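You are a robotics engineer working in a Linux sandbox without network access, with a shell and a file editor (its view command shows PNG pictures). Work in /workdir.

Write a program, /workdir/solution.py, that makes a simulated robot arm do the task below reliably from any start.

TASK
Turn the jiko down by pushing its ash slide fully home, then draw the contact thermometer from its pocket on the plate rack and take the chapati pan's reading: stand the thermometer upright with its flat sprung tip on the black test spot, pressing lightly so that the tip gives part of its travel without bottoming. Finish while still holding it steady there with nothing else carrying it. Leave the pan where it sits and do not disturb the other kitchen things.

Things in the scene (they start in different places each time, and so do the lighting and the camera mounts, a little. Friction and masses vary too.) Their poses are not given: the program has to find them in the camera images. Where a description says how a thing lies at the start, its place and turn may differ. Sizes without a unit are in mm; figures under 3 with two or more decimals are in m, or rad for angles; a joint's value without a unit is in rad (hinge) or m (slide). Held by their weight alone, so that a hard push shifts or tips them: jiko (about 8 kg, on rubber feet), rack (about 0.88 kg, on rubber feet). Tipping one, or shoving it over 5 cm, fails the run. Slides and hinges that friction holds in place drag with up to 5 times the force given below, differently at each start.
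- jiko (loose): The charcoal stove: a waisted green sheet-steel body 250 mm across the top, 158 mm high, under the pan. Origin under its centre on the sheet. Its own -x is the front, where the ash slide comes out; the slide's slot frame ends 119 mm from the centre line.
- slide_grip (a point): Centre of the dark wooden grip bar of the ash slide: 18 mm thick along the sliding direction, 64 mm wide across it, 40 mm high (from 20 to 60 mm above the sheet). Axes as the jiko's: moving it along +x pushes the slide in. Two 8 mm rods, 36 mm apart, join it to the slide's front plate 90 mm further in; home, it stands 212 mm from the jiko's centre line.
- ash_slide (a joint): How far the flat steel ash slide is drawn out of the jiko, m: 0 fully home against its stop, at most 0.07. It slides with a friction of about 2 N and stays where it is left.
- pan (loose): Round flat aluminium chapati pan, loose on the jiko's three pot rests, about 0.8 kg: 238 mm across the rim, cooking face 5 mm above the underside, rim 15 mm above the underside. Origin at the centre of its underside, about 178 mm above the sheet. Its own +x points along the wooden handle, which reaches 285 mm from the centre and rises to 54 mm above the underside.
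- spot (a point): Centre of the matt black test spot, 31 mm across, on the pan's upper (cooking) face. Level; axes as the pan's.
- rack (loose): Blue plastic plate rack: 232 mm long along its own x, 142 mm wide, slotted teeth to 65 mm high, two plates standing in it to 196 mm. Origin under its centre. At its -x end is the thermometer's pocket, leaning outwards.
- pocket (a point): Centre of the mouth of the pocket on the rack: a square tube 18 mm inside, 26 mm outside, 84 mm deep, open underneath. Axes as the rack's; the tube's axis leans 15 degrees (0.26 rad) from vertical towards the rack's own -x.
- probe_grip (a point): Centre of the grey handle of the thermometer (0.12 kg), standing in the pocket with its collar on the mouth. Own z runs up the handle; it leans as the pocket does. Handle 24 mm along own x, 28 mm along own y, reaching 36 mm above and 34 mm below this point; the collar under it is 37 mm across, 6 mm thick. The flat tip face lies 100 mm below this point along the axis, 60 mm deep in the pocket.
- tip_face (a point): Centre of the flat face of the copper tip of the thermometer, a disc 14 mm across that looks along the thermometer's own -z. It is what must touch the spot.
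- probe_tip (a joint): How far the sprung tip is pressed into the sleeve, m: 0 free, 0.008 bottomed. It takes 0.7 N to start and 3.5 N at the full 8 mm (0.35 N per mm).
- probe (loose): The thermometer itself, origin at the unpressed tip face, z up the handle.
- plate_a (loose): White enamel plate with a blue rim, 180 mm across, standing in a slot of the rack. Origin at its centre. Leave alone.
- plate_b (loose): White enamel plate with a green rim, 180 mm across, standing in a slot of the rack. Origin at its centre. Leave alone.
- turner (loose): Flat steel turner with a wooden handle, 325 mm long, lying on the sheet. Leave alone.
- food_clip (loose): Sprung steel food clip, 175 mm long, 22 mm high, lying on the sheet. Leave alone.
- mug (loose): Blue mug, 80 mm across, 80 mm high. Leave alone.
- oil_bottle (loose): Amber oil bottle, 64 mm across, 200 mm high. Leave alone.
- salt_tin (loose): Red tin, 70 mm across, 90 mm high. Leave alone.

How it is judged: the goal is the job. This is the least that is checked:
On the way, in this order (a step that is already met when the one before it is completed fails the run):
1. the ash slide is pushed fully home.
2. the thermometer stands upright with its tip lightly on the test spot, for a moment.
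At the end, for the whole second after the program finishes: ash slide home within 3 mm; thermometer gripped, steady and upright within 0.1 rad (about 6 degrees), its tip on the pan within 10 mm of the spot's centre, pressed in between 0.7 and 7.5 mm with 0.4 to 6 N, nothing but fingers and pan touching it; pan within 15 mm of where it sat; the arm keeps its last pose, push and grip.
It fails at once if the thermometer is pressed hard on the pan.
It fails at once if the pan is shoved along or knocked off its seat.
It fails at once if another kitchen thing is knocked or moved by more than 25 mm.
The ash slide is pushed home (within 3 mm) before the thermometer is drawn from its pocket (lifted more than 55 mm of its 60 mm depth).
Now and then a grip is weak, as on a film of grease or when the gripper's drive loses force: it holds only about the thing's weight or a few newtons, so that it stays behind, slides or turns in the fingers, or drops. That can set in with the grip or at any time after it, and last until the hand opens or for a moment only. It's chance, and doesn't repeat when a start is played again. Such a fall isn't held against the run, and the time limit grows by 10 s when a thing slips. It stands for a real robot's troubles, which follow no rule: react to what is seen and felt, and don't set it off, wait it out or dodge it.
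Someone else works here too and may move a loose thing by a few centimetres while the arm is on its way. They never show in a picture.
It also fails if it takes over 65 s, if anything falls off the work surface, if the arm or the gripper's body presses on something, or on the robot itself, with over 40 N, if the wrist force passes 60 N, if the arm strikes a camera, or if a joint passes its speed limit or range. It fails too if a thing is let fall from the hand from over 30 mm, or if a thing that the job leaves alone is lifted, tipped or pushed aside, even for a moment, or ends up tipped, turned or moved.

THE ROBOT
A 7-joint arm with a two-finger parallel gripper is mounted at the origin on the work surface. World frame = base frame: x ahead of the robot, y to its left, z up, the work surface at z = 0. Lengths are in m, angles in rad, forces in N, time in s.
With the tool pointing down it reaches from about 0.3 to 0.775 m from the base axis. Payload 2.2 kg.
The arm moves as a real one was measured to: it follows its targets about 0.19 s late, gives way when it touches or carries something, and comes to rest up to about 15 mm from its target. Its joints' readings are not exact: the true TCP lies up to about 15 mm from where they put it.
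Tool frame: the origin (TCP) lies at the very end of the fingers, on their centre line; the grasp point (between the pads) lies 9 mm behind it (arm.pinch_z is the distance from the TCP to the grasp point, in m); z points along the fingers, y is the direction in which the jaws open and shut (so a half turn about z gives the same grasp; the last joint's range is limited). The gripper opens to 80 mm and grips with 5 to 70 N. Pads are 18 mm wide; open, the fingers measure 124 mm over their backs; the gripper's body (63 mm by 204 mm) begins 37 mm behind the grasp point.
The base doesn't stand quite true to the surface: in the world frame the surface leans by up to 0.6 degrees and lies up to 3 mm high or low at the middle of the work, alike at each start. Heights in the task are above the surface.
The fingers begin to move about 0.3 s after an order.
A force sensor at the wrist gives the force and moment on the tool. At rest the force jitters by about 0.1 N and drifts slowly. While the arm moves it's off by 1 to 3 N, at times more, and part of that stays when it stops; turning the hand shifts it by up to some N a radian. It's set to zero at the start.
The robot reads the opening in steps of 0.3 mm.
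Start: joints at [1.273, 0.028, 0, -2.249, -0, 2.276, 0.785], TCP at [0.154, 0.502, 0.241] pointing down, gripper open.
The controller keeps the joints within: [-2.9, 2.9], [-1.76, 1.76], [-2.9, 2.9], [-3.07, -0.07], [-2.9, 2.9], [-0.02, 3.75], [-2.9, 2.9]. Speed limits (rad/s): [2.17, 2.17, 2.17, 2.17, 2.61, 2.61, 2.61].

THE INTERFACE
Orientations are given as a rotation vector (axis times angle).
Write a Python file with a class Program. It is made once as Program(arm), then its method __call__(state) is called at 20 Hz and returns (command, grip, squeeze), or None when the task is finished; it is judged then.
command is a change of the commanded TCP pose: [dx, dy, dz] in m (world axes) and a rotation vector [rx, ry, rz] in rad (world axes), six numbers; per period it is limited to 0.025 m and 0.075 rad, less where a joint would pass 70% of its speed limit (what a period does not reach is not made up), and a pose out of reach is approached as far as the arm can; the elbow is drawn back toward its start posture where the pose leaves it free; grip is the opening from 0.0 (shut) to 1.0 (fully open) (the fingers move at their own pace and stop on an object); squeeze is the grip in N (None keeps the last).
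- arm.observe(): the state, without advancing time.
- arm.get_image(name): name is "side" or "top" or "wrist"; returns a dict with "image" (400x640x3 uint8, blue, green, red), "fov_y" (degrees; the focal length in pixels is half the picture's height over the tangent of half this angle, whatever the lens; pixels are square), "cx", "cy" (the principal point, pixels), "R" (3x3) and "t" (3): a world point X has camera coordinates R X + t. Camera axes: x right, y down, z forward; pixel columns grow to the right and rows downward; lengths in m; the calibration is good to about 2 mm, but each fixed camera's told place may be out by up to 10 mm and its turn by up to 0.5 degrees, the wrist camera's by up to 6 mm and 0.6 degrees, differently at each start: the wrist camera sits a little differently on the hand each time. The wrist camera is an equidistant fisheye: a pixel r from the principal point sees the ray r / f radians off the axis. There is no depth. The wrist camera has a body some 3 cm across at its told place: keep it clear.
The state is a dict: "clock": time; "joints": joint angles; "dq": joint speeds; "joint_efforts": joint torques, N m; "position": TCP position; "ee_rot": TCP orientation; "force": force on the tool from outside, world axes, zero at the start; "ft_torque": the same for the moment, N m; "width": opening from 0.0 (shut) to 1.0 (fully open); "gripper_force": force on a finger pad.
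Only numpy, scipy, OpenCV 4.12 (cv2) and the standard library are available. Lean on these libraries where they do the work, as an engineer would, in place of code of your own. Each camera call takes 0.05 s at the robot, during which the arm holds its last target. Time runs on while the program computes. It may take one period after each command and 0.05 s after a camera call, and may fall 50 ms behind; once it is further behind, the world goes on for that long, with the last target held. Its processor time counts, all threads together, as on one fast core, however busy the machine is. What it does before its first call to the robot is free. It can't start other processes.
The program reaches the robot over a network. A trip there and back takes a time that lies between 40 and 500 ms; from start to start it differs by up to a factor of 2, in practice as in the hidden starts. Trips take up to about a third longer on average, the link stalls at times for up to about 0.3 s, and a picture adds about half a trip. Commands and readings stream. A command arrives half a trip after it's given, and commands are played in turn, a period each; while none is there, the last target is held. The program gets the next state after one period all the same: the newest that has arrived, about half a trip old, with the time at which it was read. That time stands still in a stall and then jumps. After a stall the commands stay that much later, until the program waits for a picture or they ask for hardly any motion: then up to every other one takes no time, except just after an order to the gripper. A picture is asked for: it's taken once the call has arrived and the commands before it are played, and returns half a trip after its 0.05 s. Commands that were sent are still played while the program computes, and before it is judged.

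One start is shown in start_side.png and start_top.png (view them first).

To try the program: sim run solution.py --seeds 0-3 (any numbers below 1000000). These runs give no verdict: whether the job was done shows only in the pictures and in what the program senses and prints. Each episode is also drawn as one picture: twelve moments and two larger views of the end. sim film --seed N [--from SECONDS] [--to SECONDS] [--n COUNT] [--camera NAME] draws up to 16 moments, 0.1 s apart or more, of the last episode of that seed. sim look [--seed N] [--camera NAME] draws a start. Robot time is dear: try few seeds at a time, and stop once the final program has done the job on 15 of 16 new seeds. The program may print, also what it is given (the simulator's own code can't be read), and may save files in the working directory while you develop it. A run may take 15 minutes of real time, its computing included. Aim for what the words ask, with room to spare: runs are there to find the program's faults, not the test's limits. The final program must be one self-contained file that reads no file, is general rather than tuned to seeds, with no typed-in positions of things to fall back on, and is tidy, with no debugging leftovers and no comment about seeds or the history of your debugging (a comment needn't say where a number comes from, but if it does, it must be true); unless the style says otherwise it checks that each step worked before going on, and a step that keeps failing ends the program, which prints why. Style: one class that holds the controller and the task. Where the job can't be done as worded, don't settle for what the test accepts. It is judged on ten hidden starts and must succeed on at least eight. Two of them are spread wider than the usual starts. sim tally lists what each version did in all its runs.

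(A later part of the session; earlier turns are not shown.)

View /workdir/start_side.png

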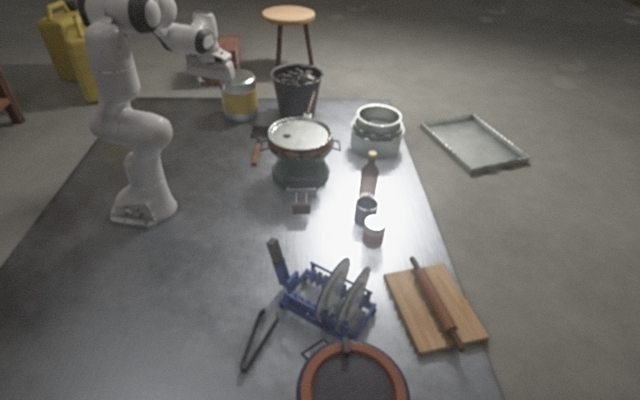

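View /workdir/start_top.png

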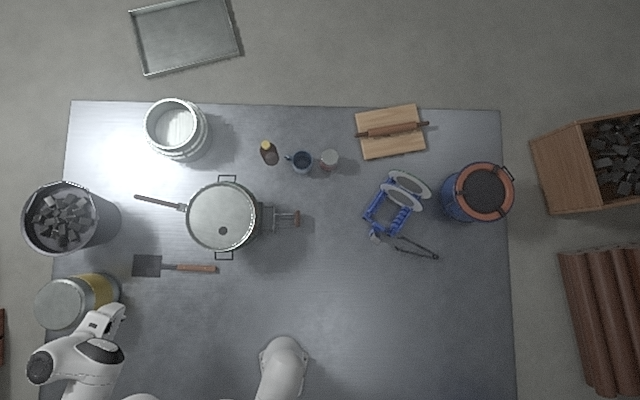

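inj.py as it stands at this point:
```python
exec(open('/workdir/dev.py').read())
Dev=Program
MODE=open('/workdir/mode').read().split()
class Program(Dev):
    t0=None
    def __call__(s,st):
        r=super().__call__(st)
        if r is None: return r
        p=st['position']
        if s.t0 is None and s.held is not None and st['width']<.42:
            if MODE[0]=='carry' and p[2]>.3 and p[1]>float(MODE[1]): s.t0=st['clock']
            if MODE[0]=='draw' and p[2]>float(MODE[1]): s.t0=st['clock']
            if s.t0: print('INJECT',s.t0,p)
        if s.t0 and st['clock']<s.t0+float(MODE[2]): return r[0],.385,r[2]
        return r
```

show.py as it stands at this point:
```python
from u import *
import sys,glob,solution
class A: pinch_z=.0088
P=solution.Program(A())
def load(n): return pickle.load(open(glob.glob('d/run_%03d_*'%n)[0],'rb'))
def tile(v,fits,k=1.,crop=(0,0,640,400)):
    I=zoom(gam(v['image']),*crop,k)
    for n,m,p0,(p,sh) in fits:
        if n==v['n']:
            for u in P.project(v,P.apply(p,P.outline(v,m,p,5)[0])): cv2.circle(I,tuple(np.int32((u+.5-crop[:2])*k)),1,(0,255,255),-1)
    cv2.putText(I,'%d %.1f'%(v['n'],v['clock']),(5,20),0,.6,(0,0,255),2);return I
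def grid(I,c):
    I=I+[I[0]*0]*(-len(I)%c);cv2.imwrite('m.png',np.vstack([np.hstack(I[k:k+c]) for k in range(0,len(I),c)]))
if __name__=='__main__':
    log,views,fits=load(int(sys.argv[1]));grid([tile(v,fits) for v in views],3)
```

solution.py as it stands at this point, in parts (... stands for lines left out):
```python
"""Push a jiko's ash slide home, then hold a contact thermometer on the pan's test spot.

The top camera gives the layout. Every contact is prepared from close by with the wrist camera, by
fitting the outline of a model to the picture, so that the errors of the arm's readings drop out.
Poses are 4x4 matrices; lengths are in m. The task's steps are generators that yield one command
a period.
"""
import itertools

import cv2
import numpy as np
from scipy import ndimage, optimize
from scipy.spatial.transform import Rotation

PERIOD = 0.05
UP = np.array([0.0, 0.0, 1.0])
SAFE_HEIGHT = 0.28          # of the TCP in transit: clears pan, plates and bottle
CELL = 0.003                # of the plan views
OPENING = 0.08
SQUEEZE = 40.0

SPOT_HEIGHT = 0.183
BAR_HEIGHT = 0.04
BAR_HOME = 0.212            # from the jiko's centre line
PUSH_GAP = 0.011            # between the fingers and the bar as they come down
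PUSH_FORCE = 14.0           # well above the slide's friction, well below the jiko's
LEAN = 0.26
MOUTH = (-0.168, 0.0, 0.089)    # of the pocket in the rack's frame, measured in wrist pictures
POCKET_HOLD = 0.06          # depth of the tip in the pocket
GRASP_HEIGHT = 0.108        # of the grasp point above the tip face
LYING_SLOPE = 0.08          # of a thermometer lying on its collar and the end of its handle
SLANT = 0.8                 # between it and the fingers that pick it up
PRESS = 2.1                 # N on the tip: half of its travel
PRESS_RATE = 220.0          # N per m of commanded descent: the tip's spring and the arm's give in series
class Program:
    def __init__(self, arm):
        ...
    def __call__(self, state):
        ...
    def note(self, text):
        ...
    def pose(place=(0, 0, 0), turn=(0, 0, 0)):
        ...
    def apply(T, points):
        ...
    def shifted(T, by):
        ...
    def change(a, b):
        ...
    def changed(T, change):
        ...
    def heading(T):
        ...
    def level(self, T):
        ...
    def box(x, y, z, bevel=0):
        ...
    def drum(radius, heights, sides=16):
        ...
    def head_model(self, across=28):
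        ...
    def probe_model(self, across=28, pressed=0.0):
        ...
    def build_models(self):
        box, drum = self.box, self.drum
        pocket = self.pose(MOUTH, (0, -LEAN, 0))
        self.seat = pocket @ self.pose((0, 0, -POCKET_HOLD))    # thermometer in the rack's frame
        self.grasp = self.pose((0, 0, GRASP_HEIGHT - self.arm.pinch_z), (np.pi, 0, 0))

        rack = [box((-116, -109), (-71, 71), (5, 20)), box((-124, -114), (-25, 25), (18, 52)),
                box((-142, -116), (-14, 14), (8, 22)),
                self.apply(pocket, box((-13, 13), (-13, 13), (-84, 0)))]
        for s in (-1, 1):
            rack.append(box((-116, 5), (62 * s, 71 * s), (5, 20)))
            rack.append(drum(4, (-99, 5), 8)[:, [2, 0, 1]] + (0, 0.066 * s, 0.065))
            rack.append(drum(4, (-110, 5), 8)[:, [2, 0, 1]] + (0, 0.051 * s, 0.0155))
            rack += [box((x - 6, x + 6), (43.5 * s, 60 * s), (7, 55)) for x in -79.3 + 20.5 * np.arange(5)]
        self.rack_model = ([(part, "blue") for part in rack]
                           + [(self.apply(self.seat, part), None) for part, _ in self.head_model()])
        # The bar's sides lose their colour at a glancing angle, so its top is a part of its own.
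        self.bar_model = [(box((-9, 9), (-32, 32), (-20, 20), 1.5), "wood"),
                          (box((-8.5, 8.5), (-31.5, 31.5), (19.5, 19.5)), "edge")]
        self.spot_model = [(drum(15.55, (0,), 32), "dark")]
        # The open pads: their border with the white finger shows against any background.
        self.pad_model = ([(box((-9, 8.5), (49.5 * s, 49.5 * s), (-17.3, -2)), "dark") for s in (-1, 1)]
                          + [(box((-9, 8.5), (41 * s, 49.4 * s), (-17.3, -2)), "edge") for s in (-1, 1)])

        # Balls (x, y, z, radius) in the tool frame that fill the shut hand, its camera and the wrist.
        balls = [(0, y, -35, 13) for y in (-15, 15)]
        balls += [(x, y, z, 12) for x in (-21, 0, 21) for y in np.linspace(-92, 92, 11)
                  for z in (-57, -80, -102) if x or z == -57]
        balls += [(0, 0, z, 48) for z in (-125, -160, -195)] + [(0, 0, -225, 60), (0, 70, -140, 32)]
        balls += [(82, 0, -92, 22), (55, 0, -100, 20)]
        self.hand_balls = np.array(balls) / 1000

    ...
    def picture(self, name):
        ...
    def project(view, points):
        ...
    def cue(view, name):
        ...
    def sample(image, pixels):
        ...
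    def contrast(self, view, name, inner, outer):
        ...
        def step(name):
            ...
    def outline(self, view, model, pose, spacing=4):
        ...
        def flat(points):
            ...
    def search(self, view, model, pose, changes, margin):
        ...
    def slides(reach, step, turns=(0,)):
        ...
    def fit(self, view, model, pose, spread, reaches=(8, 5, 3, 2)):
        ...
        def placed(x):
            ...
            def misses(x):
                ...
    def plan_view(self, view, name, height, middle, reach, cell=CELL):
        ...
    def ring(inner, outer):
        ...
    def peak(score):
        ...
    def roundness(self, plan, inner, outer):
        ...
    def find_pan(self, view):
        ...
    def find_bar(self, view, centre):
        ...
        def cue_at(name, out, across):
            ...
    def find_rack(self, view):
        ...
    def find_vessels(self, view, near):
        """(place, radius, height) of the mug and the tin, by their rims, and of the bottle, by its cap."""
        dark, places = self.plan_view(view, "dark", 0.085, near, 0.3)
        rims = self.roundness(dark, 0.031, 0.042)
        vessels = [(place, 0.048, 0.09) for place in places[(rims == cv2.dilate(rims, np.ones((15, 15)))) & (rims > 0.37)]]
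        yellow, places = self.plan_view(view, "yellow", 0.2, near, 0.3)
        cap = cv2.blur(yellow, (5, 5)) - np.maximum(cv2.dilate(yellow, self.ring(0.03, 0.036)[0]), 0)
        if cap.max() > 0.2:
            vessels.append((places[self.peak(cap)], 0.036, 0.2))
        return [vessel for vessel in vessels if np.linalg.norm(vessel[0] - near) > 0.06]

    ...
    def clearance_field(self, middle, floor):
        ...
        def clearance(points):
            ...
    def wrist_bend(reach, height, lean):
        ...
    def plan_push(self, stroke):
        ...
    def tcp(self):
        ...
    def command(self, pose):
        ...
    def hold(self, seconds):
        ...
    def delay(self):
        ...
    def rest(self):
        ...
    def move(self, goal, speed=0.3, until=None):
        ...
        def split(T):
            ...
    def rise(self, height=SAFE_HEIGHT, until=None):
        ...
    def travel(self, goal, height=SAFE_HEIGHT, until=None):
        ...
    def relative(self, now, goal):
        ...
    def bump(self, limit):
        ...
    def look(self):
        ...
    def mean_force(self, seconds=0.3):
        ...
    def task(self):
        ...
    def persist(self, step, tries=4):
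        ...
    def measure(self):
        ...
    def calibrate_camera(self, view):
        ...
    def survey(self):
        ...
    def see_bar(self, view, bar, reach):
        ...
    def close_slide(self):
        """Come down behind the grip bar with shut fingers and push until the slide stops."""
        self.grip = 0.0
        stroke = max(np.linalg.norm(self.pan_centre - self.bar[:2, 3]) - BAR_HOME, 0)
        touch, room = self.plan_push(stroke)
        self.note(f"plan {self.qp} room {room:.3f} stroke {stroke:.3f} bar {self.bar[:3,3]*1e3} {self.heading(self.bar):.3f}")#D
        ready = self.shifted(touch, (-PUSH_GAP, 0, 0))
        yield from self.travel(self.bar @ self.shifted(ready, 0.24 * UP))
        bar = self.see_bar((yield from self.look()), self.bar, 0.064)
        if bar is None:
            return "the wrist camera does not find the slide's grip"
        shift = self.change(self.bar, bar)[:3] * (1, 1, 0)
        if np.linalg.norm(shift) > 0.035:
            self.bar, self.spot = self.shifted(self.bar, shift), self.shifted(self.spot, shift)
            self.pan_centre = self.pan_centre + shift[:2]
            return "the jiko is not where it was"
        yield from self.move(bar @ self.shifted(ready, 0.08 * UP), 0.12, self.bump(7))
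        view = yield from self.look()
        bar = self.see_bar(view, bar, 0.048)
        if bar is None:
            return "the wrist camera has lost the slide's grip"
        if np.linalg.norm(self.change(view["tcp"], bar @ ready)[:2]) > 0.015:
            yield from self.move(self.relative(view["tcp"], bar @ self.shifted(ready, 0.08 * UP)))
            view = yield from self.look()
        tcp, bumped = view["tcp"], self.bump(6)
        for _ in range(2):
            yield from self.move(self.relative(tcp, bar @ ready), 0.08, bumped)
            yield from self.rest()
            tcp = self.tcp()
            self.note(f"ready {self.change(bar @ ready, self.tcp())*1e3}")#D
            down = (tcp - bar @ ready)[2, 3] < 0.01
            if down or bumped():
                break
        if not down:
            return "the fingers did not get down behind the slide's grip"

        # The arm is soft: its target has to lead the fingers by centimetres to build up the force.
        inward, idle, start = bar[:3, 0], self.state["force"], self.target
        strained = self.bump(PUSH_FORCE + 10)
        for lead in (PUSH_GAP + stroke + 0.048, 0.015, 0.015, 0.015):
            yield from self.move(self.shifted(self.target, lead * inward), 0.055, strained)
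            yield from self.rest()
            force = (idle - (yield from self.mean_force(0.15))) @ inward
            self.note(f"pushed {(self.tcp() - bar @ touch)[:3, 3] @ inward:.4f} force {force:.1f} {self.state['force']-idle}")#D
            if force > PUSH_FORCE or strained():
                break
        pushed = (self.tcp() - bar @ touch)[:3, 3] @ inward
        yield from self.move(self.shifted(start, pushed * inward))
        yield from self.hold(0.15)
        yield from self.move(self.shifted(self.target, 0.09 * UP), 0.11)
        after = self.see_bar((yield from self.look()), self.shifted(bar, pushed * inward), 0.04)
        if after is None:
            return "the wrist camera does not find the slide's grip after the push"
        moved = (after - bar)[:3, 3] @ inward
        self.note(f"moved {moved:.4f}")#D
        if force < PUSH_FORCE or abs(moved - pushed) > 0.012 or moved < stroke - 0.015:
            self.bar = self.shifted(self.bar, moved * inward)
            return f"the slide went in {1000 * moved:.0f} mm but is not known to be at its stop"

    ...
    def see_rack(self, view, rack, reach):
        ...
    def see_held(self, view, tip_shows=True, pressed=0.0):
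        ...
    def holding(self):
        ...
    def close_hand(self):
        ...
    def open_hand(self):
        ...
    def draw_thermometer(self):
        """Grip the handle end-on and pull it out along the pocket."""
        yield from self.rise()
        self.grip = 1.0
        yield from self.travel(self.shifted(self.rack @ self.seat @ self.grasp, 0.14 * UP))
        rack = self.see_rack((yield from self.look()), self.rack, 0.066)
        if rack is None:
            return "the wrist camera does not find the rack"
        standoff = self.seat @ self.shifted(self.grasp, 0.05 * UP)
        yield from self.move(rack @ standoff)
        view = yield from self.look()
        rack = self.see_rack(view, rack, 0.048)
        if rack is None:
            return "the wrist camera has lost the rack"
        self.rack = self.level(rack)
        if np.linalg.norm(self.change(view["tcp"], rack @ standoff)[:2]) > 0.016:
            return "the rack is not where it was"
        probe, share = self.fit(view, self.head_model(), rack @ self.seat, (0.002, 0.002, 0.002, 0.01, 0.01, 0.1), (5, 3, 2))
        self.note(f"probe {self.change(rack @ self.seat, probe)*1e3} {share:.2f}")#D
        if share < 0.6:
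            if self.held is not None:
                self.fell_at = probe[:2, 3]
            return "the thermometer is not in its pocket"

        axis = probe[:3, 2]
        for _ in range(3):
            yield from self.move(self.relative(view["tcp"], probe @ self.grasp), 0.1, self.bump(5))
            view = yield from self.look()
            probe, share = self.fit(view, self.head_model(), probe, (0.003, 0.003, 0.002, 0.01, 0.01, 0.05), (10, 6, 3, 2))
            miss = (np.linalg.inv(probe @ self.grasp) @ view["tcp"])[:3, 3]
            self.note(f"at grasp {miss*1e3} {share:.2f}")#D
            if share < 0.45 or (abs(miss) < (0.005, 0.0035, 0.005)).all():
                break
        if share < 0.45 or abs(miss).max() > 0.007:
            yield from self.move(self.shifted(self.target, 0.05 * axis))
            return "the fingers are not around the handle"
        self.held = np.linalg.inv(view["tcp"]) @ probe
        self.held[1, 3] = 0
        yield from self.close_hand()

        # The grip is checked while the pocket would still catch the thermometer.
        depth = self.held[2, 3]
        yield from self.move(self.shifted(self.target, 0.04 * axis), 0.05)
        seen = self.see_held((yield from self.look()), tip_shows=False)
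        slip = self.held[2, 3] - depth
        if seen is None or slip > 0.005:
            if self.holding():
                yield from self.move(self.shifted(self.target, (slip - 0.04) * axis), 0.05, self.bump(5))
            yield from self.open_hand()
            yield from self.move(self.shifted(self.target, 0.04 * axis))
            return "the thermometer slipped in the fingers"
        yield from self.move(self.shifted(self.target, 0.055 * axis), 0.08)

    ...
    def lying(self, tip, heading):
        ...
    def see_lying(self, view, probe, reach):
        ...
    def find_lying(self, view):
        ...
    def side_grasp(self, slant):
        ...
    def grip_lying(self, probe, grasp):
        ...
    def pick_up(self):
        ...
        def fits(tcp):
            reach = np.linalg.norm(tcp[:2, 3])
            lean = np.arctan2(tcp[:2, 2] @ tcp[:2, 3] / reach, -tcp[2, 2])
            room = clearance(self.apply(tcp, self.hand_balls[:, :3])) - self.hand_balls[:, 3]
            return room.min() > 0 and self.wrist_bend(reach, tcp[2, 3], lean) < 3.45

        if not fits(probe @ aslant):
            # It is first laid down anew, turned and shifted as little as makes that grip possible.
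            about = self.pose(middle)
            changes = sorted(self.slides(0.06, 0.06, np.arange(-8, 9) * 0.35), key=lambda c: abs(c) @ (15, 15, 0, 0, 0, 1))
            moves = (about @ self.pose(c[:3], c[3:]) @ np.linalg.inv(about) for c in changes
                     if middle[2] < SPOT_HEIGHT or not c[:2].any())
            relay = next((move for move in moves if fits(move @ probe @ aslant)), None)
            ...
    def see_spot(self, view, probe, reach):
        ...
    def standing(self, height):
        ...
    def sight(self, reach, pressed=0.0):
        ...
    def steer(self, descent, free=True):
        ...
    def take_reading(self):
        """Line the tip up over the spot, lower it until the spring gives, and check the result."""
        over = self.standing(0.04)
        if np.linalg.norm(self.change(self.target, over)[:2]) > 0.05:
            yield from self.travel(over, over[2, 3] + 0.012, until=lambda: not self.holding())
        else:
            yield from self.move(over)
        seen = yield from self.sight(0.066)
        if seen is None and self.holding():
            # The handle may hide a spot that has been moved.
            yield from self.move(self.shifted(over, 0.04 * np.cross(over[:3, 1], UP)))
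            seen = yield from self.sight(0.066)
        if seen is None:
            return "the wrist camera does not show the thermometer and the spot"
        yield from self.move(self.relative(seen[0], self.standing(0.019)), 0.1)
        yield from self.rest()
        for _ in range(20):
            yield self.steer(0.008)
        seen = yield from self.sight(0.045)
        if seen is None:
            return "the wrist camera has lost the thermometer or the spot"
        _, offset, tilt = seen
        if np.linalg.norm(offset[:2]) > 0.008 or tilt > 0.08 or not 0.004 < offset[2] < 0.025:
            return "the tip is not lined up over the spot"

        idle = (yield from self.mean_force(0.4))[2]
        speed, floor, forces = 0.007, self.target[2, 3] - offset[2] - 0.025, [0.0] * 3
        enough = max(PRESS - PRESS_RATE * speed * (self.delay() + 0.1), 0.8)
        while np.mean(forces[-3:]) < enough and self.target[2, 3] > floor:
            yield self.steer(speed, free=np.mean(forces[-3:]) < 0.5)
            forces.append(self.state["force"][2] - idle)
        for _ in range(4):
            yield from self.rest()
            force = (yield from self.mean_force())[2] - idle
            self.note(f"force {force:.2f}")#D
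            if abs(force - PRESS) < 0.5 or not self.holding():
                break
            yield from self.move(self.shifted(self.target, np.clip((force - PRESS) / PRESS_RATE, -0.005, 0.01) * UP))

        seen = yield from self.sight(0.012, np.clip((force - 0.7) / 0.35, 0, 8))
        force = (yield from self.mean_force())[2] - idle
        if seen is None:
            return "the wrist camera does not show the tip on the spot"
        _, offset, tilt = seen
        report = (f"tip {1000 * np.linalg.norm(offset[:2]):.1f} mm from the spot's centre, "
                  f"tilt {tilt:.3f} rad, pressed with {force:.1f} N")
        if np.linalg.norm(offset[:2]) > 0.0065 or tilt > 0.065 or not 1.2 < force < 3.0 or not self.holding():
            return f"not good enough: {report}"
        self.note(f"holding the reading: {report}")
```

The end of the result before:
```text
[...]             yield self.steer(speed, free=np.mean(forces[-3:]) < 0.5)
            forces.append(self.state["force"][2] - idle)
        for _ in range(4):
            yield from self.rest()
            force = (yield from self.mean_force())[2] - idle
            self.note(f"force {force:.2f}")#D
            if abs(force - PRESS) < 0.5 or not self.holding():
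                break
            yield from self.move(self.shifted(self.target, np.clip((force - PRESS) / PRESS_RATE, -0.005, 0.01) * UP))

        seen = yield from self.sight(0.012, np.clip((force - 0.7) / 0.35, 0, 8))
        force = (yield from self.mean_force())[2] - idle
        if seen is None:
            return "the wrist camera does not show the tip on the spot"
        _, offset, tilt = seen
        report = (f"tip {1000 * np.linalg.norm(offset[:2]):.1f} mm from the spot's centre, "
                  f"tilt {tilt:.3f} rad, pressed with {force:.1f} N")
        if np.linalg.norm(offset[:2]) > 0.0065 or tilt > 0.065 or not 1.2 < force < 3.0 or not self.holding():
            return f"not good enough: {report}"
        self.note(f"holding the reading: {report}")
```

```bash
cd /workdir; python3 - <<'E'
s=open('solution.py').read()
def rep(a,b,n=1):
    global s
    assert s.count(a)>=1,a
    s=s.replace(a,b)
import re
s=re.sub(r"\n        self\.q = .*","",s)
s=re.sub(r"(\n        self\.qp = .*)",r"\1#D",s)
rep('''        if np.linalg.norm(offset[:2]) > 0.0065 or tilt > 0.065 or not 1.2 < force < 3.0 or not self.holding():
''','''        on_spot = np.linalg.norm(offset[:2]) < 0.0065 and offset[2] < 0.003
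        if not (on_spot and tilt < 0.065 and 1.2 < force < 3.0 and self.holding()):
''')
rep('''        ready = self.shifted(touch, (-PUSH_GAP''','''        self.note(f"pushing the slide about {1000 * stroke:.0f} mm, with {1000 * room:.0f} mm of room for the hand")
        ready = self.shifted(touch, (-PUSH_GAP''')
rep('''        probe, share = self.fit(view, self.head_model(), rack @ self.seat,''','''        head = self.head_model()
        probe, share = self.fit(view, head, rack @ self.seat,''')
rep("self.fit(view, self.head_model(), probe,","self.fit(view, head, probe,")
rep('''            changes = sorted(self.slides(0.06, 0.06, np.arange(-8, 9) * 0.35), key=lambda c: abs(c) @ (15, 15, 0, 0, 0, 1))
            moves = (about @ self.pose(c[:3], c[3:]) @ np.linalg.inv(about) for c in changes
                     if middle[2] < SPOT_HEIGHT or not c[:2].any())
''','''            changes = self.slides(0.06 if middle[2] < SPOT_HEIGHT else 0, 0.06, np.arange(-8, 9) * 0.35)
            changes = changes[np.argsort(abs(changes) @ (15, 15, 0, 0, 0, 1))]
            moves = (self.changed(about, change) @ np.linalg.inv(about) for change in changes)
''')
rep('''        vessels = [(place, 0.048, 0.09) for place in places[(rims == cv2.dilate(rims, np.ones((15, 15)))) & (rims > 0.37)]]
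''','''        peaks = (rims == cv2.dilate(rims, np.ones((15, 15)))) & (rims > 0.37)
        vessels = [(place, 0.048, 0.09) for place in places[peaks]]
''')
rep("LEAN = 0.26\n","POCKET_LEAN = 0.26\n");rep("(0, -LEAN, 0)","(0, -POCKET_LEAN, 0)")
rep("OPENING = 0.08\nSQUEEZE = 40.0\n","OPENING = 0.08              # of the gripper\nSQUEEZE = 40.0              # N\n")
rep("PUSH_FORCE = 14.0           # well above the slide's friction, well below the jiko's","PUSH_FORCE = 14.0           # N: above the slide's friction, far below the jiko's")
rep("so that the errors of the arm's readings drop out.","so that most of the arm's reading error drops out.")
open('dbg.py','w').write(s)
E
sed -i 's#/workdir/solution.py#/workdir/dbg.py#' dev.py; sed -i 's/import sys,glob,solution/import sys,glob,dbg as solution/' show.py; grep -v '#D$' dbg.py > solution.py; awk 'length>120' solution.py; sed -n '/layout, from the top/,/def see_held/p' solution.py | head -c 29000
```

```bash
cd /workdir; F='bar \[|rack \[|plan|camera \[|ready|pushed|moved|spot \['; echo draw 0.15 0.5 > mode; sim run inj.py --seeds 15 | grep -vE "$F"; echo carry 0.08 0.6 > mode; sim run inj.py --seeds 16 | grep -vE "$F";  echo carry -0.4 0.5 > mode; sim run inj.py --seeds 17 | grep -vE "$F"
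```

```text
    # ------------------------------------------------------------------ the layout, from the top camera

    def plan_view(self, view, name, height, middle, reach, cell=CELL):
        """A cue laid out on a level plane, and the (x, y) of its cells."""
        steps = np.arange(-reach, reach, cell)
        places = np.stack(np.meshgrid(middle[0] + steps, middle[1] + steps, indexing="ij"), -1)
        points = np.dstack([places, np.full(places.shape[:2], height)])
        return self.sample(self.cue(view, name), self.project(view, points)), places

    @staticmethod
    def ring(inner, outer):
        n = int(outer / CELL) + 1
        x, y = np.mgrid[-n:n + 1, -n:n + 1] * CELL
        return ((np.hypot(x, y) >= inner) & (np.hypot(x, y) <= outer)).astype(np.uint8), np.arctan2(y, x)

    @staticmethod
    def peak(score):
        return np.unravel_index(score.argmax(), score.shape)

    def roundness(self, plan, inner, outer):
        """For each cell, how well the edges between the two radii run in circles about it."""
        gx, gy = cv2.Sobel(plan, -1, 0, 1), cv2.Sobel(plan, -1, 1, 0)
        power = gx * gx + gy * gy + 0.1
        band, angle = self.ring(inner, outer)
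        return (cv2.filter2D((gx * gx - gy * gy) / power, -1, band * np.cos(2 * angle))
                + cv2.filter2D(2 * gx * gy / power, -1, band * np.sin(2 * angle))) / band.sum()

    def find_pan(self, view):
        """The centres of the pan and of its spot: a round rim with a dark disc inside."""
        dark, places = self.plan_view(view, "dark", SPOT_HEIGHT + 0.003, view["camera"][:2, 3], 0.7)
        spot = cv2.erode(dark, self.ring(0, 0.009)[0]) - cv2.dilate(dark, self.ring(0.023, 0.03)[0])
        score = self.roundness(dark, 0.106, 0.122) * np.clip(cv2.dilate(spot, np.ones((51, 51))), 0, 0.5)
        if score.max() < 0.12:
            return None
        centre = places[self.peak(score)]
        spot[np.linalg.norm(places - centre, axis=-1) > 0.09] = 0
        return centre, places[self.peak(spot)]

    def find_bar(self, view, centre):
        """The slide's grip: a short brown bar that lies across a radius of the jiko."""
        angle, radius = np.meshgrid(np.radians(np.arange(360)), np.arange(0.2, 0.3, CELL), indexing="ij")

        def cue_at(name, out, across):
            x = centre[0] + (radius + out) * np.cos(angle) - across * np.sin(angle)
            y = centre[1] + (radius + out) * np.sin(angle) + across * np.cos(angle)
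            return self.sample(self.cue(view, name), self.project(view, np.dstack([x, y, 0 * x + 0.05])))

        on = np.array([cue_at("brown", 0, across) for across in np.linspace(-0.022, 0.022, 5)])
        ends = [(out, across) for out in np.linspace(-0.03, 0.03, 5) for across in (-0.05, 0.05)]
        off = np.array([cue_at("brown", *place) for place in ends + [(0.028, 0), (-0.028, 0)]])
        score = (on.mean(0) + on.min(0)) / 2 - 1.5 * off.max(0)
        best = self.peak(score)
        if score[best] < 0.05:
            return None
        outward = np.array([np.cos(angle[best]), np.sin(angle[best])])
        return self.pose((*(centre + radius[best] * outward), BAR_HEIGHT), (angle[best] + np.pi) * UP)

    def find_rack(self, view):
        """The rack's pose, from the blue U of its free end and the pocket."""
        cell = 2 * CELL
        blue, places = self.plan_view(view, "blue", 0.035, view["camera"][:2, 3], 0.7, cell)
        x, y = np.mgrid[-36:37, -36:37] * cell
        best, rack = 0.4, None
        for angle in np.radians(np.arange(0, 360, 5)):
            u, v = x * np.cos(angle) + y * np.sin(angle), abs(y * np.cos(angle) - x * np.sin(angle))
            on = (((v > 0.042) & (v < 0.072) & (u > -0.116) & (u < 0.03))
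                  | ((v < 0.07) & (u > -0.12) & (u < -0.106)) | ((v < 0.016) & (u > -0.16) & (u < -0.11)))
            off = (v < 0.11) & (u > -0.19) & (u < 0.03) & ~ndimage.binary_dilation(on, np.ones((3, 3)))
            score = cv2.filter2D(blue, -1, on / on.sum() - 1.5 * off / off.sum())
            if score.max() > best:
                best, rack = score.max(), self.pose((*places[self.peak(score)], 0), angle * UP)
        if rack is None:
            return None
        return self.fit(view, self.rack_model, rack, (0.01, 0.01, 1e-4, 1e-4, 1e-4, 0.1), (3, 2))[0]

    def find_vessels(self, view, near):
        """(place, radius, height) of the mug and the tin, by their rims, and of the bottle, by its cap."""
        dark, places = self.plan_view(view, "dark", 0.085, near, 0.3)
        rims = self.roundness(dark, 0.031, 0.042)
        peaks = (rims == cv2.dilate(rims, np.ones((15, 15)))) & (rims > 0.37)
        vessels = [(place, 0.048, 0.09) for place in places[peaks]]
        yellow, places = self.plan_view(view, "yellow", 0.2, near, 0.3)
        cap = cv2.blur(yellow, (5, 5)) - np.maximum(cv2.dilate(yellow, self.ring(0.03, 0.036)[0]), 0)
        if cap.max() > 0.2:
            vessels.append((places[self.peak(cap)], 0.036, 0.2))
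        return [vessel for vessel in vessels if np.linalg.norm(vessel[0] - near) > 0.06]

    # ------------------------------------------------------------------ room for the hand

    def clearance_field(self, middle, floor):
        """A function giving the distance from points near `middle` to whatever stands around.

        Things reach down to the surface here, so the way straight up from a free place is free too.
        """
        cell, corner = 0.005, np.r_[middle[:2] - 0.3, 0]
        places = corner + cell * np.moveaxis(np.mgrid[:120, :120, :1], 0, -1)[:, :, 0]
        jiko = self.pose((*self.pan_centre, 0), self.heading(self.bar) * UP)
        x, y, _ = np.moveaxis(self.apply(np.linalg.inv(jiko), places), -1, 0)
        u, v, _ = np.moveaxis(self.apply(np.linalg.inv(self.rack), places), -1, 0)
        front = np.linalg.norm(self.pan_centre - self.bar[:2, 3]) - 0.09
        far_side = np.sign(jiko[:2, 1] @ jiko[:2, 3]) * y
        things = [(np.hypot(x, y) < 0.125, 0.193),                              # jiko and pan
                  ((abs(x) < 0.035) & (abs(y) < 0.17), 0.16),                   # its handles
                  ((x > -front) & (x < 0) & (abs(y) < 0.07), 0.06),             # the slide
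                  ((abs(u) < 0.124) & (abs(v) < 0.071), 0.068),                 # the rack
                  ((u > 0.005) & (u < 0.1) & (abs(v) < 0.09),                   # its plates
                   0.106 + np.sqrt(np.maximum(0.09 ** 2 - v ** 2, 0))),
                  ((u > -0.2) & (u < -0.16) & (abs(v) < 0.016), 0.166),         # the thermometer
                  ((u > -0.18) & (u < -0.11) & (abs(v) < 0.02), 0.095),         # its pocket
                  (far_side > 0.1, 0.09)]                                       # a tin lost in the glare
        things += [(np.linalg.norm(places[..., :2] - place, axis=-1) < radius, top)
                   for place, radius, top in self.vessels]
        height = np.max([np.full(x.shape, floor)] + [area * top for area, top in things], axis=0)
        field = ndimage.distance_transform_edt(cell * np.arange(70) > height[..., None], sampling=cell)

        def clearance(points):
            index = np.moveaxis((points - corner) / cell, -1, 0)
            return ndimage.map_coordinates(field, index, order=1, mode="nearest") - cell / 2
        return clearance

    @staticmethod
    def wrist_bend(reach, height, lean):
        """Joint 6 with the arm in its own plane and the tool leaning outwards. Past pi the wrist flips.

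        Infinite where the pose is out of reach.
        """
        out = reach - 0.219 * np.sin(lean) - 0.088 * np.cos(lean)
        up = height + 0.219 * np.cos(lean) - 0.088 * np.sin(lean) - 0.333
        span, upper, fore = np.hypot(out, up), 0.327, 0.393
        elbow = np.arccos(np.clip((span ** 2 + fore ** 2 - upper ** 2) / (2 * span * fore), -1, 1))
        return np.where(span < 0.705, np.arctan2(out, up) + elbow + 0.212 + lean, np.inf)

    def plan_push(self, stroke):
        """The TCP pose at the bar, in its frame, that leaves most room around the hand; and that room."""
        bar, clearance = self.bar, self.clearance_field(self.bar[:3, 3], floor=0.022)
        azimuth = np.arctan2(bar[1, 3], bar[0, 3])
        spin, lean, sway, side = np.array(list(itertools.product(
            np.radians(np.arange(-70, 171, 10)), np.radians(np.arange(-15, 38, 7.5)),
            np.radians(np.arange(-22.5, 23, 7.5)), (-0.017, 0, 0.017)))).T
        turns = (Rotation.from_rotvec((azimuth - self.heading(bar)) * UP)
                 * Rotation.from_euler("YXZ", np.c_[-lean, sway, spin])
                 * Rotation.from_rotvec((np.pi, 0, 0))).as_matrix()

        fingertips = np.array([(x, y, z) for x in (-0.009, 0.009) for y in (-0.014, 0.014) for z in (0, -0.018)])
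        corners = fingertips @ turns.transpose(0, 2, 1)
        places = np.c_[-corners[..., 0].max(1) - 0.009, side, 0 * side]
        balls = self.hand_balls[:, :3] @ turns.transpose(0, 2, 1) + places[:, None]
        room = np.min([(clearance(self.apply(bar, balls + (x, 0, 0))) - self.hand_balls[:, 3]).min(1)
                       for x in (-PUSH_GAP, stroke / 2, stroke + 0.006)], axis=0)

        # The wrist camera must see the bar, clear of the fingers, on the way down.
        in_view = np.ones(len(room), bool)
        for rise in (0.09, 0.24):
            sight = np.einsum("nji,nj->ni", turns, -places - rise * UP) - self.mount[:3, 3]
            pitch = np.arctan2(sight[:, 0], sight[:, 2])
            in_view &= (pitch > -0.53) & (pitch < 0) & (abs(sight[:, 1]) < 0.7 * sight[:, 2])
        askew = abs(np.sin(2 * np.arctan2(turns[:, 1, 0], turns[:, 0, 0])))
        bend = self.wrist_bend(np.linalg.norm(bar[:2, 3]), BAR_HEIGHT, lean)
        awkward = (abs(lean - 0.1) + abs(sway) + 0.2 * abs(spin - 0.7) + 20 * abs(side) + 0.3 * askew
                   + 2 * np.clip(bend - 3.05, 0, 1))
        best = np.argmax(np.where(in_view & (bend < 3.55), np.minimum(room, 0.022) - 0.008 * awkward, -1))
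        touch = np.eye(4)
        touch[:3, :3], touch[:3, 3] = turns[best], places[best]
        return touch, room[best]

    # ------------------------------------------------------------------ motion

    def tcp(self):
        return self.pose(self.state["position"], self.state["ee_rot"])

    def command(self, pose):
        step, self.target = self.change(self.target, pose), pose
        return step

    def hold(self, seconds):
        for _ in range(round(seconds / PERIOD)):
            yield np.zeros(6)

    def delay(self):
        """From a command to the reading that shows its effect."""
        return np.median(self.waits) / 1.5 + 0.25

    def rest(self):
        """Hold until the readings show the arm at rest after the last command."""
        earliest = self.state["clock"] + self.delay()
        while self.state["clock"] < earliest or (abs(self.state["dq"]).max() > 0.03
                                                 and self.state["clock"] < earliest + 0.8):
            yield np.zeros(6)

    def move(self, goal, speed=0.3, until=None):
        """Take the target straight to the goal, at that mean speed. Returns whether `until` cut it short."""
        def split(T):
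            # The heading is counted within the last joint's range, so the hand never turns through its stop.
            middle = np.arctan2(T[1, 3], T[0, 3]) + np.pi / 4
            jaws = np.arctan2(T[0, 1], -T[1, 1])
            heading = middle + (jaws - middle + np.pi) % (2 * np.pi) - np.pi
            return heading, self.pose(turn=-heading * UP) @ T

        start = self.target
        (first, upright), (last, final) = split(start), split(goal)
        tilt, shift = np.r_[0, 0, 0, self.change(upright, final)[3:]], goal[:3, 3] - start[:3, 3]
        way, turn = np.linalg.norm(shift), np.hypot(last - first, np.linalg.norm(tilt))
        count = int(max(way / speed, 2 * np.sqrt(way), turn / 0.9, 0.1) / PERIOD) + 1
        for u in np.arange(1, count + 1) / count:
            if until and until():
                return True
            u = u * u * (3 - 2 * u)
            pose = self.pose(turn=(first + u * (last - first)) * UP) @ self.changed(upright, u * tilt)
            pose[:3, 3] = start[:3, 3] + u * shift
            yield self.command(pose)
        return False

    def rise(self, height=SAFE_HEIGHT, until=None):
        if self.target[2, 3] < height - 0.01:
            yield from self.move(self.shifted(self.target, (height - self.target[2, 3]) * UP), 0.16, until)

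    def travel(self, goal, height=SAFE_HEIGHT, until=None):
        """Up, across above everything, and down to the goal."""
        yield from self.rise(height, until)
        yield from self.move(self.shifted(goal, max(height - goal[2, 3], 0) * UP), until=until)
        if goal[2, 3] < height:
            yield from self.move(goal, until=until)

    def relative(self, now, goal):
        """The target that takes the TCP from `now`, where the present target leaves it, to the goal."""
        return self.changed(self.target, self.change(now, goal))

    def bump(self, limit):
        """A test of whether the wrist force has since changed by more than the limit."""
        idle = self.state["force"]
        return lambda: np.linalg.norm(self.state["force"] - idle) > limit

    def look(self):
        """A wrist picture of the resting, unloaded arm."""
        yield from self.hold(0.45)
        view = self.picture("wrist")
        # The controller drops what it cannot follow, which leaves its target away from the one kept here.
        error = self.change(self.target, view["tcp"])
        if np.linalg.norm(error[:3]) > 0.016 or np.linalg.norm(error[3:]) > 0.08:
            self.target = view["tcp"]
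        return view

    def mean_force(self, seconds=0.3):
        readings = []
        for step in self.hold(seconds):
            yield step
            readings.append(self.state["force"])
        return np.mean(readings, axis=0)

    # ------------------------------------------------------------------ the task

    def task(self):
        self.target = self.tcp()
        self.calibrate_camera(self.picture("wrist"))
        yield from self.persist(self.survey)
        yield from self.persist(self.close_slide)
        self.note("ash slide home")
        yield from self.persist(self.measure, tries=7)

    def persist(self, step, tries=4):
        """Repeat a step, which returns what went wrong or None, until it has worked."""
        for _ in range(tries):
            trouble = yield from step()
            if trouble is None:
                return
            self.note(trouble)
        raise RuntimeError(f"{step.__name__} failed {tries} times: {trouble}")

    def measure(self):
        """Get hold of the thermometer, wherever it now is, and take the reading."""
        if not self.holding():
            trouble = yield from (self.draw_thermometer() if self.fell_at is None else self.pick_up())
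            if trouble:
                return trouble
            self.note("thermometer in hand")
        trouble = yield from self.take_reading()
        if trouble and not self.holding():
            place, pocket = self.tcp()[:2, 3], (self.rack @ self.seat @ self.grasp)[:2, 3]
            if self.fell_at is not None or np.linalg.norm(place - pocket) > 0.04:
                self.fell_at = place
            return "the thermometer has dropped"
        return trouble

    def calibrate_camera(self, view):
        """Correct the wrist camera's place on the hand by where it sees the open finger pads."""
        steps = np.arange(-7, 8) * 0.0012
        changes = np.array([(*shift, 0, 0, 0) for shift in itertools.product(steps, repeat=3)])
        changes = changes[np.linalg.norm(changes, axis=1) < 0.009]
        pads = self.search(view, self.pad_model, view["tcp"], changes, 0.0015)
        pads, share = self.fit(view, self.pad_model, pads, (0.004, 0.004, 0.004, 1e-4, 1e-4, 0.005), (5, 3, 2))
        error = -(np.linalg.inv(view["tcp"]) @ pads)[:3, 3]
        if share > 0.5 and np.linalg.norm(error) < 0.01:
            self.mount_error = error

    def survey(self):
        yield from self.hold(0.1)
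        view = self.picture("top")
        pan, self.rack = self.find_pan(view), self.find_rack(view)
        if pan is None or self.rack is None:
            return "the top camera does not show the pan and the rack"
        self.pan_centre, spot = pan
        self.spot = self.pose((*spot, SPOT_HEIGHT))
        self.bar = self.find_bar(view, self.pan_centre)
        if self.bar is None:
            return "the top camera does not show the slide's grip"
        self.vessels = self.find_vessels(view, self.bar[:2, 3])

    # ------------------------------------------------------------------ the ash slide

    def see_bar(self, view, bar, reach):
        bar = self.shifted(bar, (BAR_HEIGHT - bar[2, 3]) * UP)
        bar = self.search(view, self.bar_model, bar, self.slides(reach, 0.004, (-0.1, 0, 0.1)), 0.004)
        bar = self.search(view, self.bar_model, bar, self.slides(0.004, 0.001, (-0.04, 0, 0.04)), 0.002)
        bar, share = self.fit(view, self.bar_model, bar, (0.01, 0.01, 0.001, 0.005, 0.005, 0.04), (5, 3, 2))
        return self.level(bar) if share > 0.5 else None

    def close_slide(self):
        """Come down behind the grip bar with shut fingers and push until the slide stops."""
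        self.grip = 0.0
        stroke = max(np.linalg.norm(self.pan_centre - self.bar[:2, 3]) - BAR_HOME, 0)
        touch, room = self.plan_push(stroke)
        self.note(f"pushing the slide about {1000 * stroke:.0f} mm, with {1000 * room:.0f} mm of room for the hand")
        ready = self.shifted(touch, (-PUSH_GAP, 0, 0))
        yield from self.travel(self.bar @ self.shifted(ready, 0.24 * UP))
        bar = self.see_bar((yield from self.look()), self.bar, 0.064)
        if bar is None:
            return "the wrist camera does not find the slide's grip"
        shift = self.change(self.bar, bar)[:3] * (1, 1, 0)
        if np.linalg.norm(shift) > 0.035:
            self.bar, self.spot = self.shifted(self.bar, shift), self.shifted(self.spot, shift)
            self.pan_centre = self.pan_centre + shift[:2]
            return "the jiko is not where it was"
        yield from self.move(bar @ self.shifted(ready, 0.08 * UP), 0.12, self.bump(7))
        view = yield from self.look()
        bar = self.see_bar(view, bar, 0.048)
        if bar is None:
            return "the wrist camera has lost the slide's grip"
        if np.linalg.norm(self.change(view["tcp"], bar @ ready)[:2]) > 0.015:
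            yield from self.move(self.relative(view["tcp"], bar @ self.shifted(ready, 0.08 * UP)))
            view = yield from self.look()
        tcp, bumped = view["tcp"], self.bump(6)
        for _ in range(2):
            yield from self.move(self.relative(tcp, bar @ ready), 0.08, bumped)
            yield from self.rest()
            tcp = self.tcp()
            down = (tcp - bar @ ready)[2, 3] < 0.01
            if down or bumped():
                break
        if not down:
            return "the fingers did not get down behind the slide's grip"

        # The arm is soft: its target has to lead the fingers by centimetres to build up the force.
        inward, idle, start = bar[:3, 0], self.state["force"], self.target
        strained = self.bump(PUSH_FORCE + 10)
        for lead in (PUSH_GAP + stroke + 0.048, 0.015, 0.015, 0.015):
            yield from self.move(self.shifted(self.target, lead * inward), 0.055, strained)
            yield from self.rest()
            force = (idle - (yield from self.mean_force(0.15))) @ inward
            if force > PUSH_FORCE or strained():
                break
        pushed = (self.tcp() - bar @ touch)[:3, 3] @ inward
        yield from self.move(self.shifted(start, pushed * inward))
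        yield from self.hold(0.15)
        yield from self.move(self.shifted(self.target, 0.09 * UP), 0.11)
        after = self.see_bar((yield from self.look()), self.shifted(bar, pushed * inward), 0.04)
        if after is None:
            return "the wrist camera does not find the slide's grip after the push"
        moved = (after - bar)[:3, 3] @ inward
        if force < PUSH_FORCE or abs(moved - pushed) > 0.012 or moved < stroke - 0.015:
            self.bar = self.shifted(self.bar, moved * inward)
            return f"the slide went in {1000 * moved:.0f} mm but is not known to be at its stop"

    # ------------------------------------------------------------------ the thermometer

    def see_rack(self, view, rack, reach):
        rack = self.search(view, self.rack_model, rack, self.slides(reach, 0.006, np.arange(-3, 4) * 0.08), 0.005)
        rack, share = self.fit(view, self.rack_model, rack, (0.01, 0.01, 0.01, 0.01, 0.01, 0.05), (10, 6, 4, 3, 2))
        return rack if share > 0.4 else None

    def see_held(self, view, tip_shows=True, pressed=0.0):
```

```text
seed 15: ran (46.21 s, 1.13 s of it while the program computed)
  peaks (forces smoothed over 0.04 s; joint_speed as a share of its limit): {'wrist_N': 30.13, 'joint_speed': 0.34}
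  printed:
      0.5 s  pushing the slide about 57 mm, with 23 mm of room for the hand
     14.4 s  ash slide home
     18.8 s  probe [ -0.6    1.    -2.06  -4.95 -26.96  -7.8 ] 0.98
     20.1 s  at grasp [-2.09  0.02 -3.2 ] 0.99
    INJECT 21.8083 [ 0.44 -0.32  0.15]
     22.7 s  held [-12.13  -0.41  37.97  -5.62 -19.06  15.58] 0.95
     24.4 s  the thermometer slipped in the fingers
     27.5 s  probe [ -2.88   1.12  -3.76   8.74 -22.27 -66.85] 0.86
     28.9 s  at grasp [-2.95  3.88 -2.94] 0.97
     29.7 s  at grasp [ 1.55 -2.04 -1.31] 1.00
     32.2 s  held [ -2.35   0.83   0.58  -6.51 -15.3    3.66] 0.96
     33.0 s  thermometer in hand
     36.8 s  held [ 0.22  1.08 -0.27 -8.57  6.76  3.93] 0.94
     36.8 s  offset [-5.93 13.13 33.18] tilt 0.022
     39.9 s  held [ 0.75  1.01 -0.54 -8.21 13.37  3.98] 0.94
     39.9 s  offset [ 0.08 -1.47 13.59] tilt 0.004
     43.9 s  force 1.84
     44.5 s  held [ 0.83  1.05 -0.49 -8.53 14.41  4.89] 0.95
     44.5 s  offset [ 1.08 -0.01 -0.84] tilt 0.004
     44.8 s  holding the reading: tip 1.1 mm from the spot's centre, tilt 0.004 rad, pressed with 1.9 N
    d/run_018_30419.pkl wait 0.18
seed 15 drawn, picture: /workdir/pics/film_23_15.png
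1 run
seed 16: stopped at 65.00 s: out of time (65.0 s, 2.62 s of it while the program computed)
  peaks (forces smoothed over 0.04 s; joint_speed as a share of its limit): {'wrist_N': 20.87, 'joint_speed': 0.68}
  printed:
      0.4 s  pushing the slide about 36 mm, with 21 mm of room for the hand
     14.6 s  ash slide home
     19.3 s  probe [  0.21   0.15  -1.08  -7.74 -15.89 -14.04] 0.98
     20.5 s  at grasp [-2.06  2.65 -1.66] 0.97
     23.2 s  held [  0.48  -0.82   1.03   6.82 -11.84  -1.03] 0.97
     23.9 s  thermometer in hand
    INJECT 25.9417 [0.48 0.09 0.33]
     26.9 s  held [  3.52  -2.73  38.44   5.09 -26.49  -2.21] 0.80
     26.9 s  offset [-9.96  6.36 -0.81] tilt 0.013
     30.2 s  the thermometer has dropped
     31.2 s  lying [494.41  -8.79  22.4 ] [-0.97 -0.22 -0.08] 0.33 0.35
     31.2 s  lying [358.43  80.54  21.64] [ 0.75  0.66 -0.08] 0.28 0.27
     31.2 s  lying [ 798.93 -197.     21.98] [ 0.64  0.77 -0.07] 0.31 0.34
     31.2 s  lying [621.11 277.98 205.  ] [ 0.86  0.5  -0.08] 0.00 0.00
     31.2 s  lying [538.64  81.28 207.13] [ 0.82 -0.57 -0.07] 0.28 0.29
     31.2 s  lying [463.02 129.95 204.44] [ 0.62 -0.78 -0.09] 0.42 0.44
     31.2 s  lying [629.55 219.12 204.63] [ 0.97  0.21 -0.08] 0.27 0.27
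     32.9 s  lying [357.6  -55.82  22.43] [-1.   -0.06 -0.07] 0.41 0.37
     32.9 s  lying [ 787.65 -198.45   21.82] [ 0.   -1.   -0.08] 0.53 0.53
     32.9 s  lying [231.68  36.53  22.  ] [-1.    0.   -0.08] 0.00 0.00
     32.9 s  lying [612.08 273.48 208.05] [ 0.38  0.92 -0.07] 0.28 0.25
     32.9 s  lying [545.9  275.45 206.1 ] [-0.99  0.06 -0.12] 0.44 0.44
     32.9 s  lying [525.47  72.72 204.02] [-0.7  -0.71 -0.08] 0.44 0.37
     32.9 s  lying [456.11 124.98 205.  ] [-1.    0.   -0.08] 0.00 0.00
     34.8 s  lying [466.59 115.75  21.9 ] [-0.77  0.63 -0.09] 0.25 0.33
     34.8 s  lying [471.76 129.82 202.5 ] [-0.97  0.24 -0.11] 0.27 0.25
     34.8 s  the dropped thermometer is not to be seen
     36.3 s  lying [491.33 -12.88  22.27] [ 0.41 -0.91 -0.09] 0.35 0.41
     36.3 s  lying [357.33  80.39  21.57] [ 0.75  0.65 -0.08] 0.27 0.29
     36.3 s  lying [ 810.43 -189.15   21.69] [ 0.49 -0.87 -0.08] 0.48 0.44
     36.3 s  lying [537.2   80.33 205.95] [ 0.85 -0.53 -0.08] 0.28 0.23
     36.3 s  lying [463.47 129.94 204.44] [ 0.62 -0.78 -0.09] 0.43 0.41
     36.3 s  lying [639.11 223.98 205.  ] [ 0.98  0.21 -0.08] 0.00 0.00
     38.0 s  lying [358.9  -54.96  22.12] [-1.   -0.06 -0.07] 0.45 0.41
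     38.0 s  lying [ 787.19 -197.17   22.7 ] [ 0.   -1.   -0.08] 0.51 0.50
     38.0 s  lying [231.68  39.53  22.  ] [-1.    0.   -0.08] 0.00 0.00
     38.0 s  lying [612.42 274.23 207.88] [ 0.38  0.92 -0.07] 0.28 0.28
     38.0 s  lying [540.95 274.18 204.23] [-1.    0.06 -0.05] 0.45 0.43
     38.0 s  lying [531.15  80.92 205.39] [ 0.75 -0.66 -0.07] 0.25 0.29
     38.0 s  lying [456.11 124.98 205.  ] [-1.    0.   -0.08] 0.00 0.00
     40.1 s  lying [466.91 115.2   22.03] [-0.77  0.63 -0.09] 0.33 0.35
     40.1 s  lying [467.63 131.2  205.89] [ 0.87 -0.5  -0.07] 0.55 0.67
     44.2 s  lying [461.21 129.51 202.86] [ 0.85 -0.51 -0.07] 0.82 0.77
     46.2 s  lying [459.2  131.52 200.65] [ 0.86 -0.5  -0.1 ] 0.59 0.81
     48.1 s  the fingers missed the dropped thermometer
     52.4 s  lying [427.75  78.59  21.67] [-0.78  0.62 -0.07] 0.48 0.44
     52.4 s  lying [299.29 161.19  22.82] [ 0.89  0.46 -0.08] 0.34 0.35
     52.4 s  lying [754.91  23.44  21.29] [-0.54  0.83 -0.08] 0.18 0.18
     52.4 s  lying [613.35 269.46 203.72] [ 0.3   0.95 -0.1 ] 0.37 0.39
     52.4 s  lying [536.06  85.98 205.39] [-0.66  0.74 -0.07] 0.34 0.36
     52.4 s  lying [457.   125.32 205.44] [-0.45  0.89 -0.1 ] 0.28 0.28
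     52.4 s  lying [650.75 179.76 203.13] [ 0.37 -0.92 -0.1 ] 0.28 0.23
     54.0 s  lying [331.72  66.2   22.01] [-0.95  0.31 -0.08] 0.56 0.59
     54.0 s  lying [212.58 147.33  22.  ] [-1.    0.   -0.08] 0.00 0.00
     54.0 s  lying [620.02 271.3  204.89] [-0.99  0.14 -0.06] 0.33 0.30
     54.0 s  lying [525.07  86.83 204.92] [ 0.01 -1.   -0.07] 0.26 0.23
     54.0 s  lying [459.11 130.98 205.  ] [-1.    0.   -0.08] 0.00 0.00
     55.7 s  lying [538.6  106.58  22.32] [ 0.31 -0.95 -0.08] 0.26 0.28
     55.7 s  lying [402.53 174.91  22.05] [-0.37  0.93 -0.08] 0.27 0.26
     55.7 s  lying [345.8  393.35  21.63] [ 0.29  0.95 -0.08] 0.14 0.09
     55.7 s  lying [442.9  216.3  205.42] [-0.15  0.99 -0.05] 0.39 0.46
     55.7 s  lying [542.57  90.93 204.12] [-0.03 -1.   -0.08] 0.36 0.20
     55.7 s  lying [466.36 131.64 208.37] [ 0.88 -0.47 -0.08] 0.55 0.80
     60.2 s  lying [462.11 130.59 202.03] [ 0.86 -0.51 -0.08] 0.86 0.77
     61.9 s  lying [459.84 133.34 199.34] [ 0.86 -0.49 -0.1 ] 0.72 0.76
     63.0 s  the fingers missed the dropped thermometer
seed 16 drawn, picture: /workdir/pics/film_24_16.png
1 run
seed 17: ran (52.26 s, 1.02 s of it while the program computed)
  peaks (forces smoothed over 0.04 s; joint_speed as a share of its limit): {'wrist_N': 15.38, 'joint_speed': 0.54}
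  printed:
      0.3 s  pushing the slide about 33 mm, with 26 mm of room for the hand
     13.6 s  ash slide home
     18.1 s  probe [ -0.89   0.36  -3.28  -3.67 -17.43  -5.53] 0.94
     19.3 s  at grasp [-0.3   1.31 -2.5 ] 0.93
     21.8 s  held [ -2.03   0.21   2.03   2.44 -23.45   0.77] 0.95
     22.5 s  thermometer in hand
    INJECT 23.2083 [ 0.4  -0.29  0.3 ]
     24.9 s  the thermometer has dropped
     25.9 s  lying [ 310.58 -199.68   22.1 ] [ 0.2   0.98 -0.08] 0.73 0.56
     25.9 s  lying [  61.86 -107.47   22.76] [-0.96 -0.25 -0.08] 0.35 0.36
     25.9 s  lying [378.27 316.41 206.18] [ 0.11 -0.99 -0.08] 0.37 0.32
     31.2 s  lying [ 318.72 -180.21   27.07] [ 0.15  0.98 -0.11] 0.88 0.61
     32.8 s  lying [ 319.22 -177.94   27.35] [ 0.12  0.99 -0.08] 0.74 0.88
     35.9 s  held [ 70.03   0.81 -36.73  -2.75 796.79   0.36] 0.89
     35.9 s  thermometer in hand
     43.3 s  held [ 70.12   0.43 -36.5    0.49 799.27   0.02] 0.87
     43.3 s  offset [-27.22   7.61  30.9 ] tilt 0.017
     45.6 s  held [ 70.98   0.47 -37.35  -0.17 813.1   -0.43] 0.81
     45.6 s  offset [ 0.03  0.54 10.87] tilt 0.014
     49.8 s  force 2.19
     50.6 s  held [ 70.97   0.5  -37.34  -0.45 813.28  -0.66] 0.85
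     50.6 s  offset [ 2.7   0.56 -4.47] tilt 0.005
     50.9 s  holding the reading: tip 2.8 mm from the spot's centre, tilt 0.005 rad, pressed with 2.1 N
    d/run_019_1565.pkl wait 0.15
seed 17 drawn, picture: /workdir/pics/film_25_17.png
1 run
```

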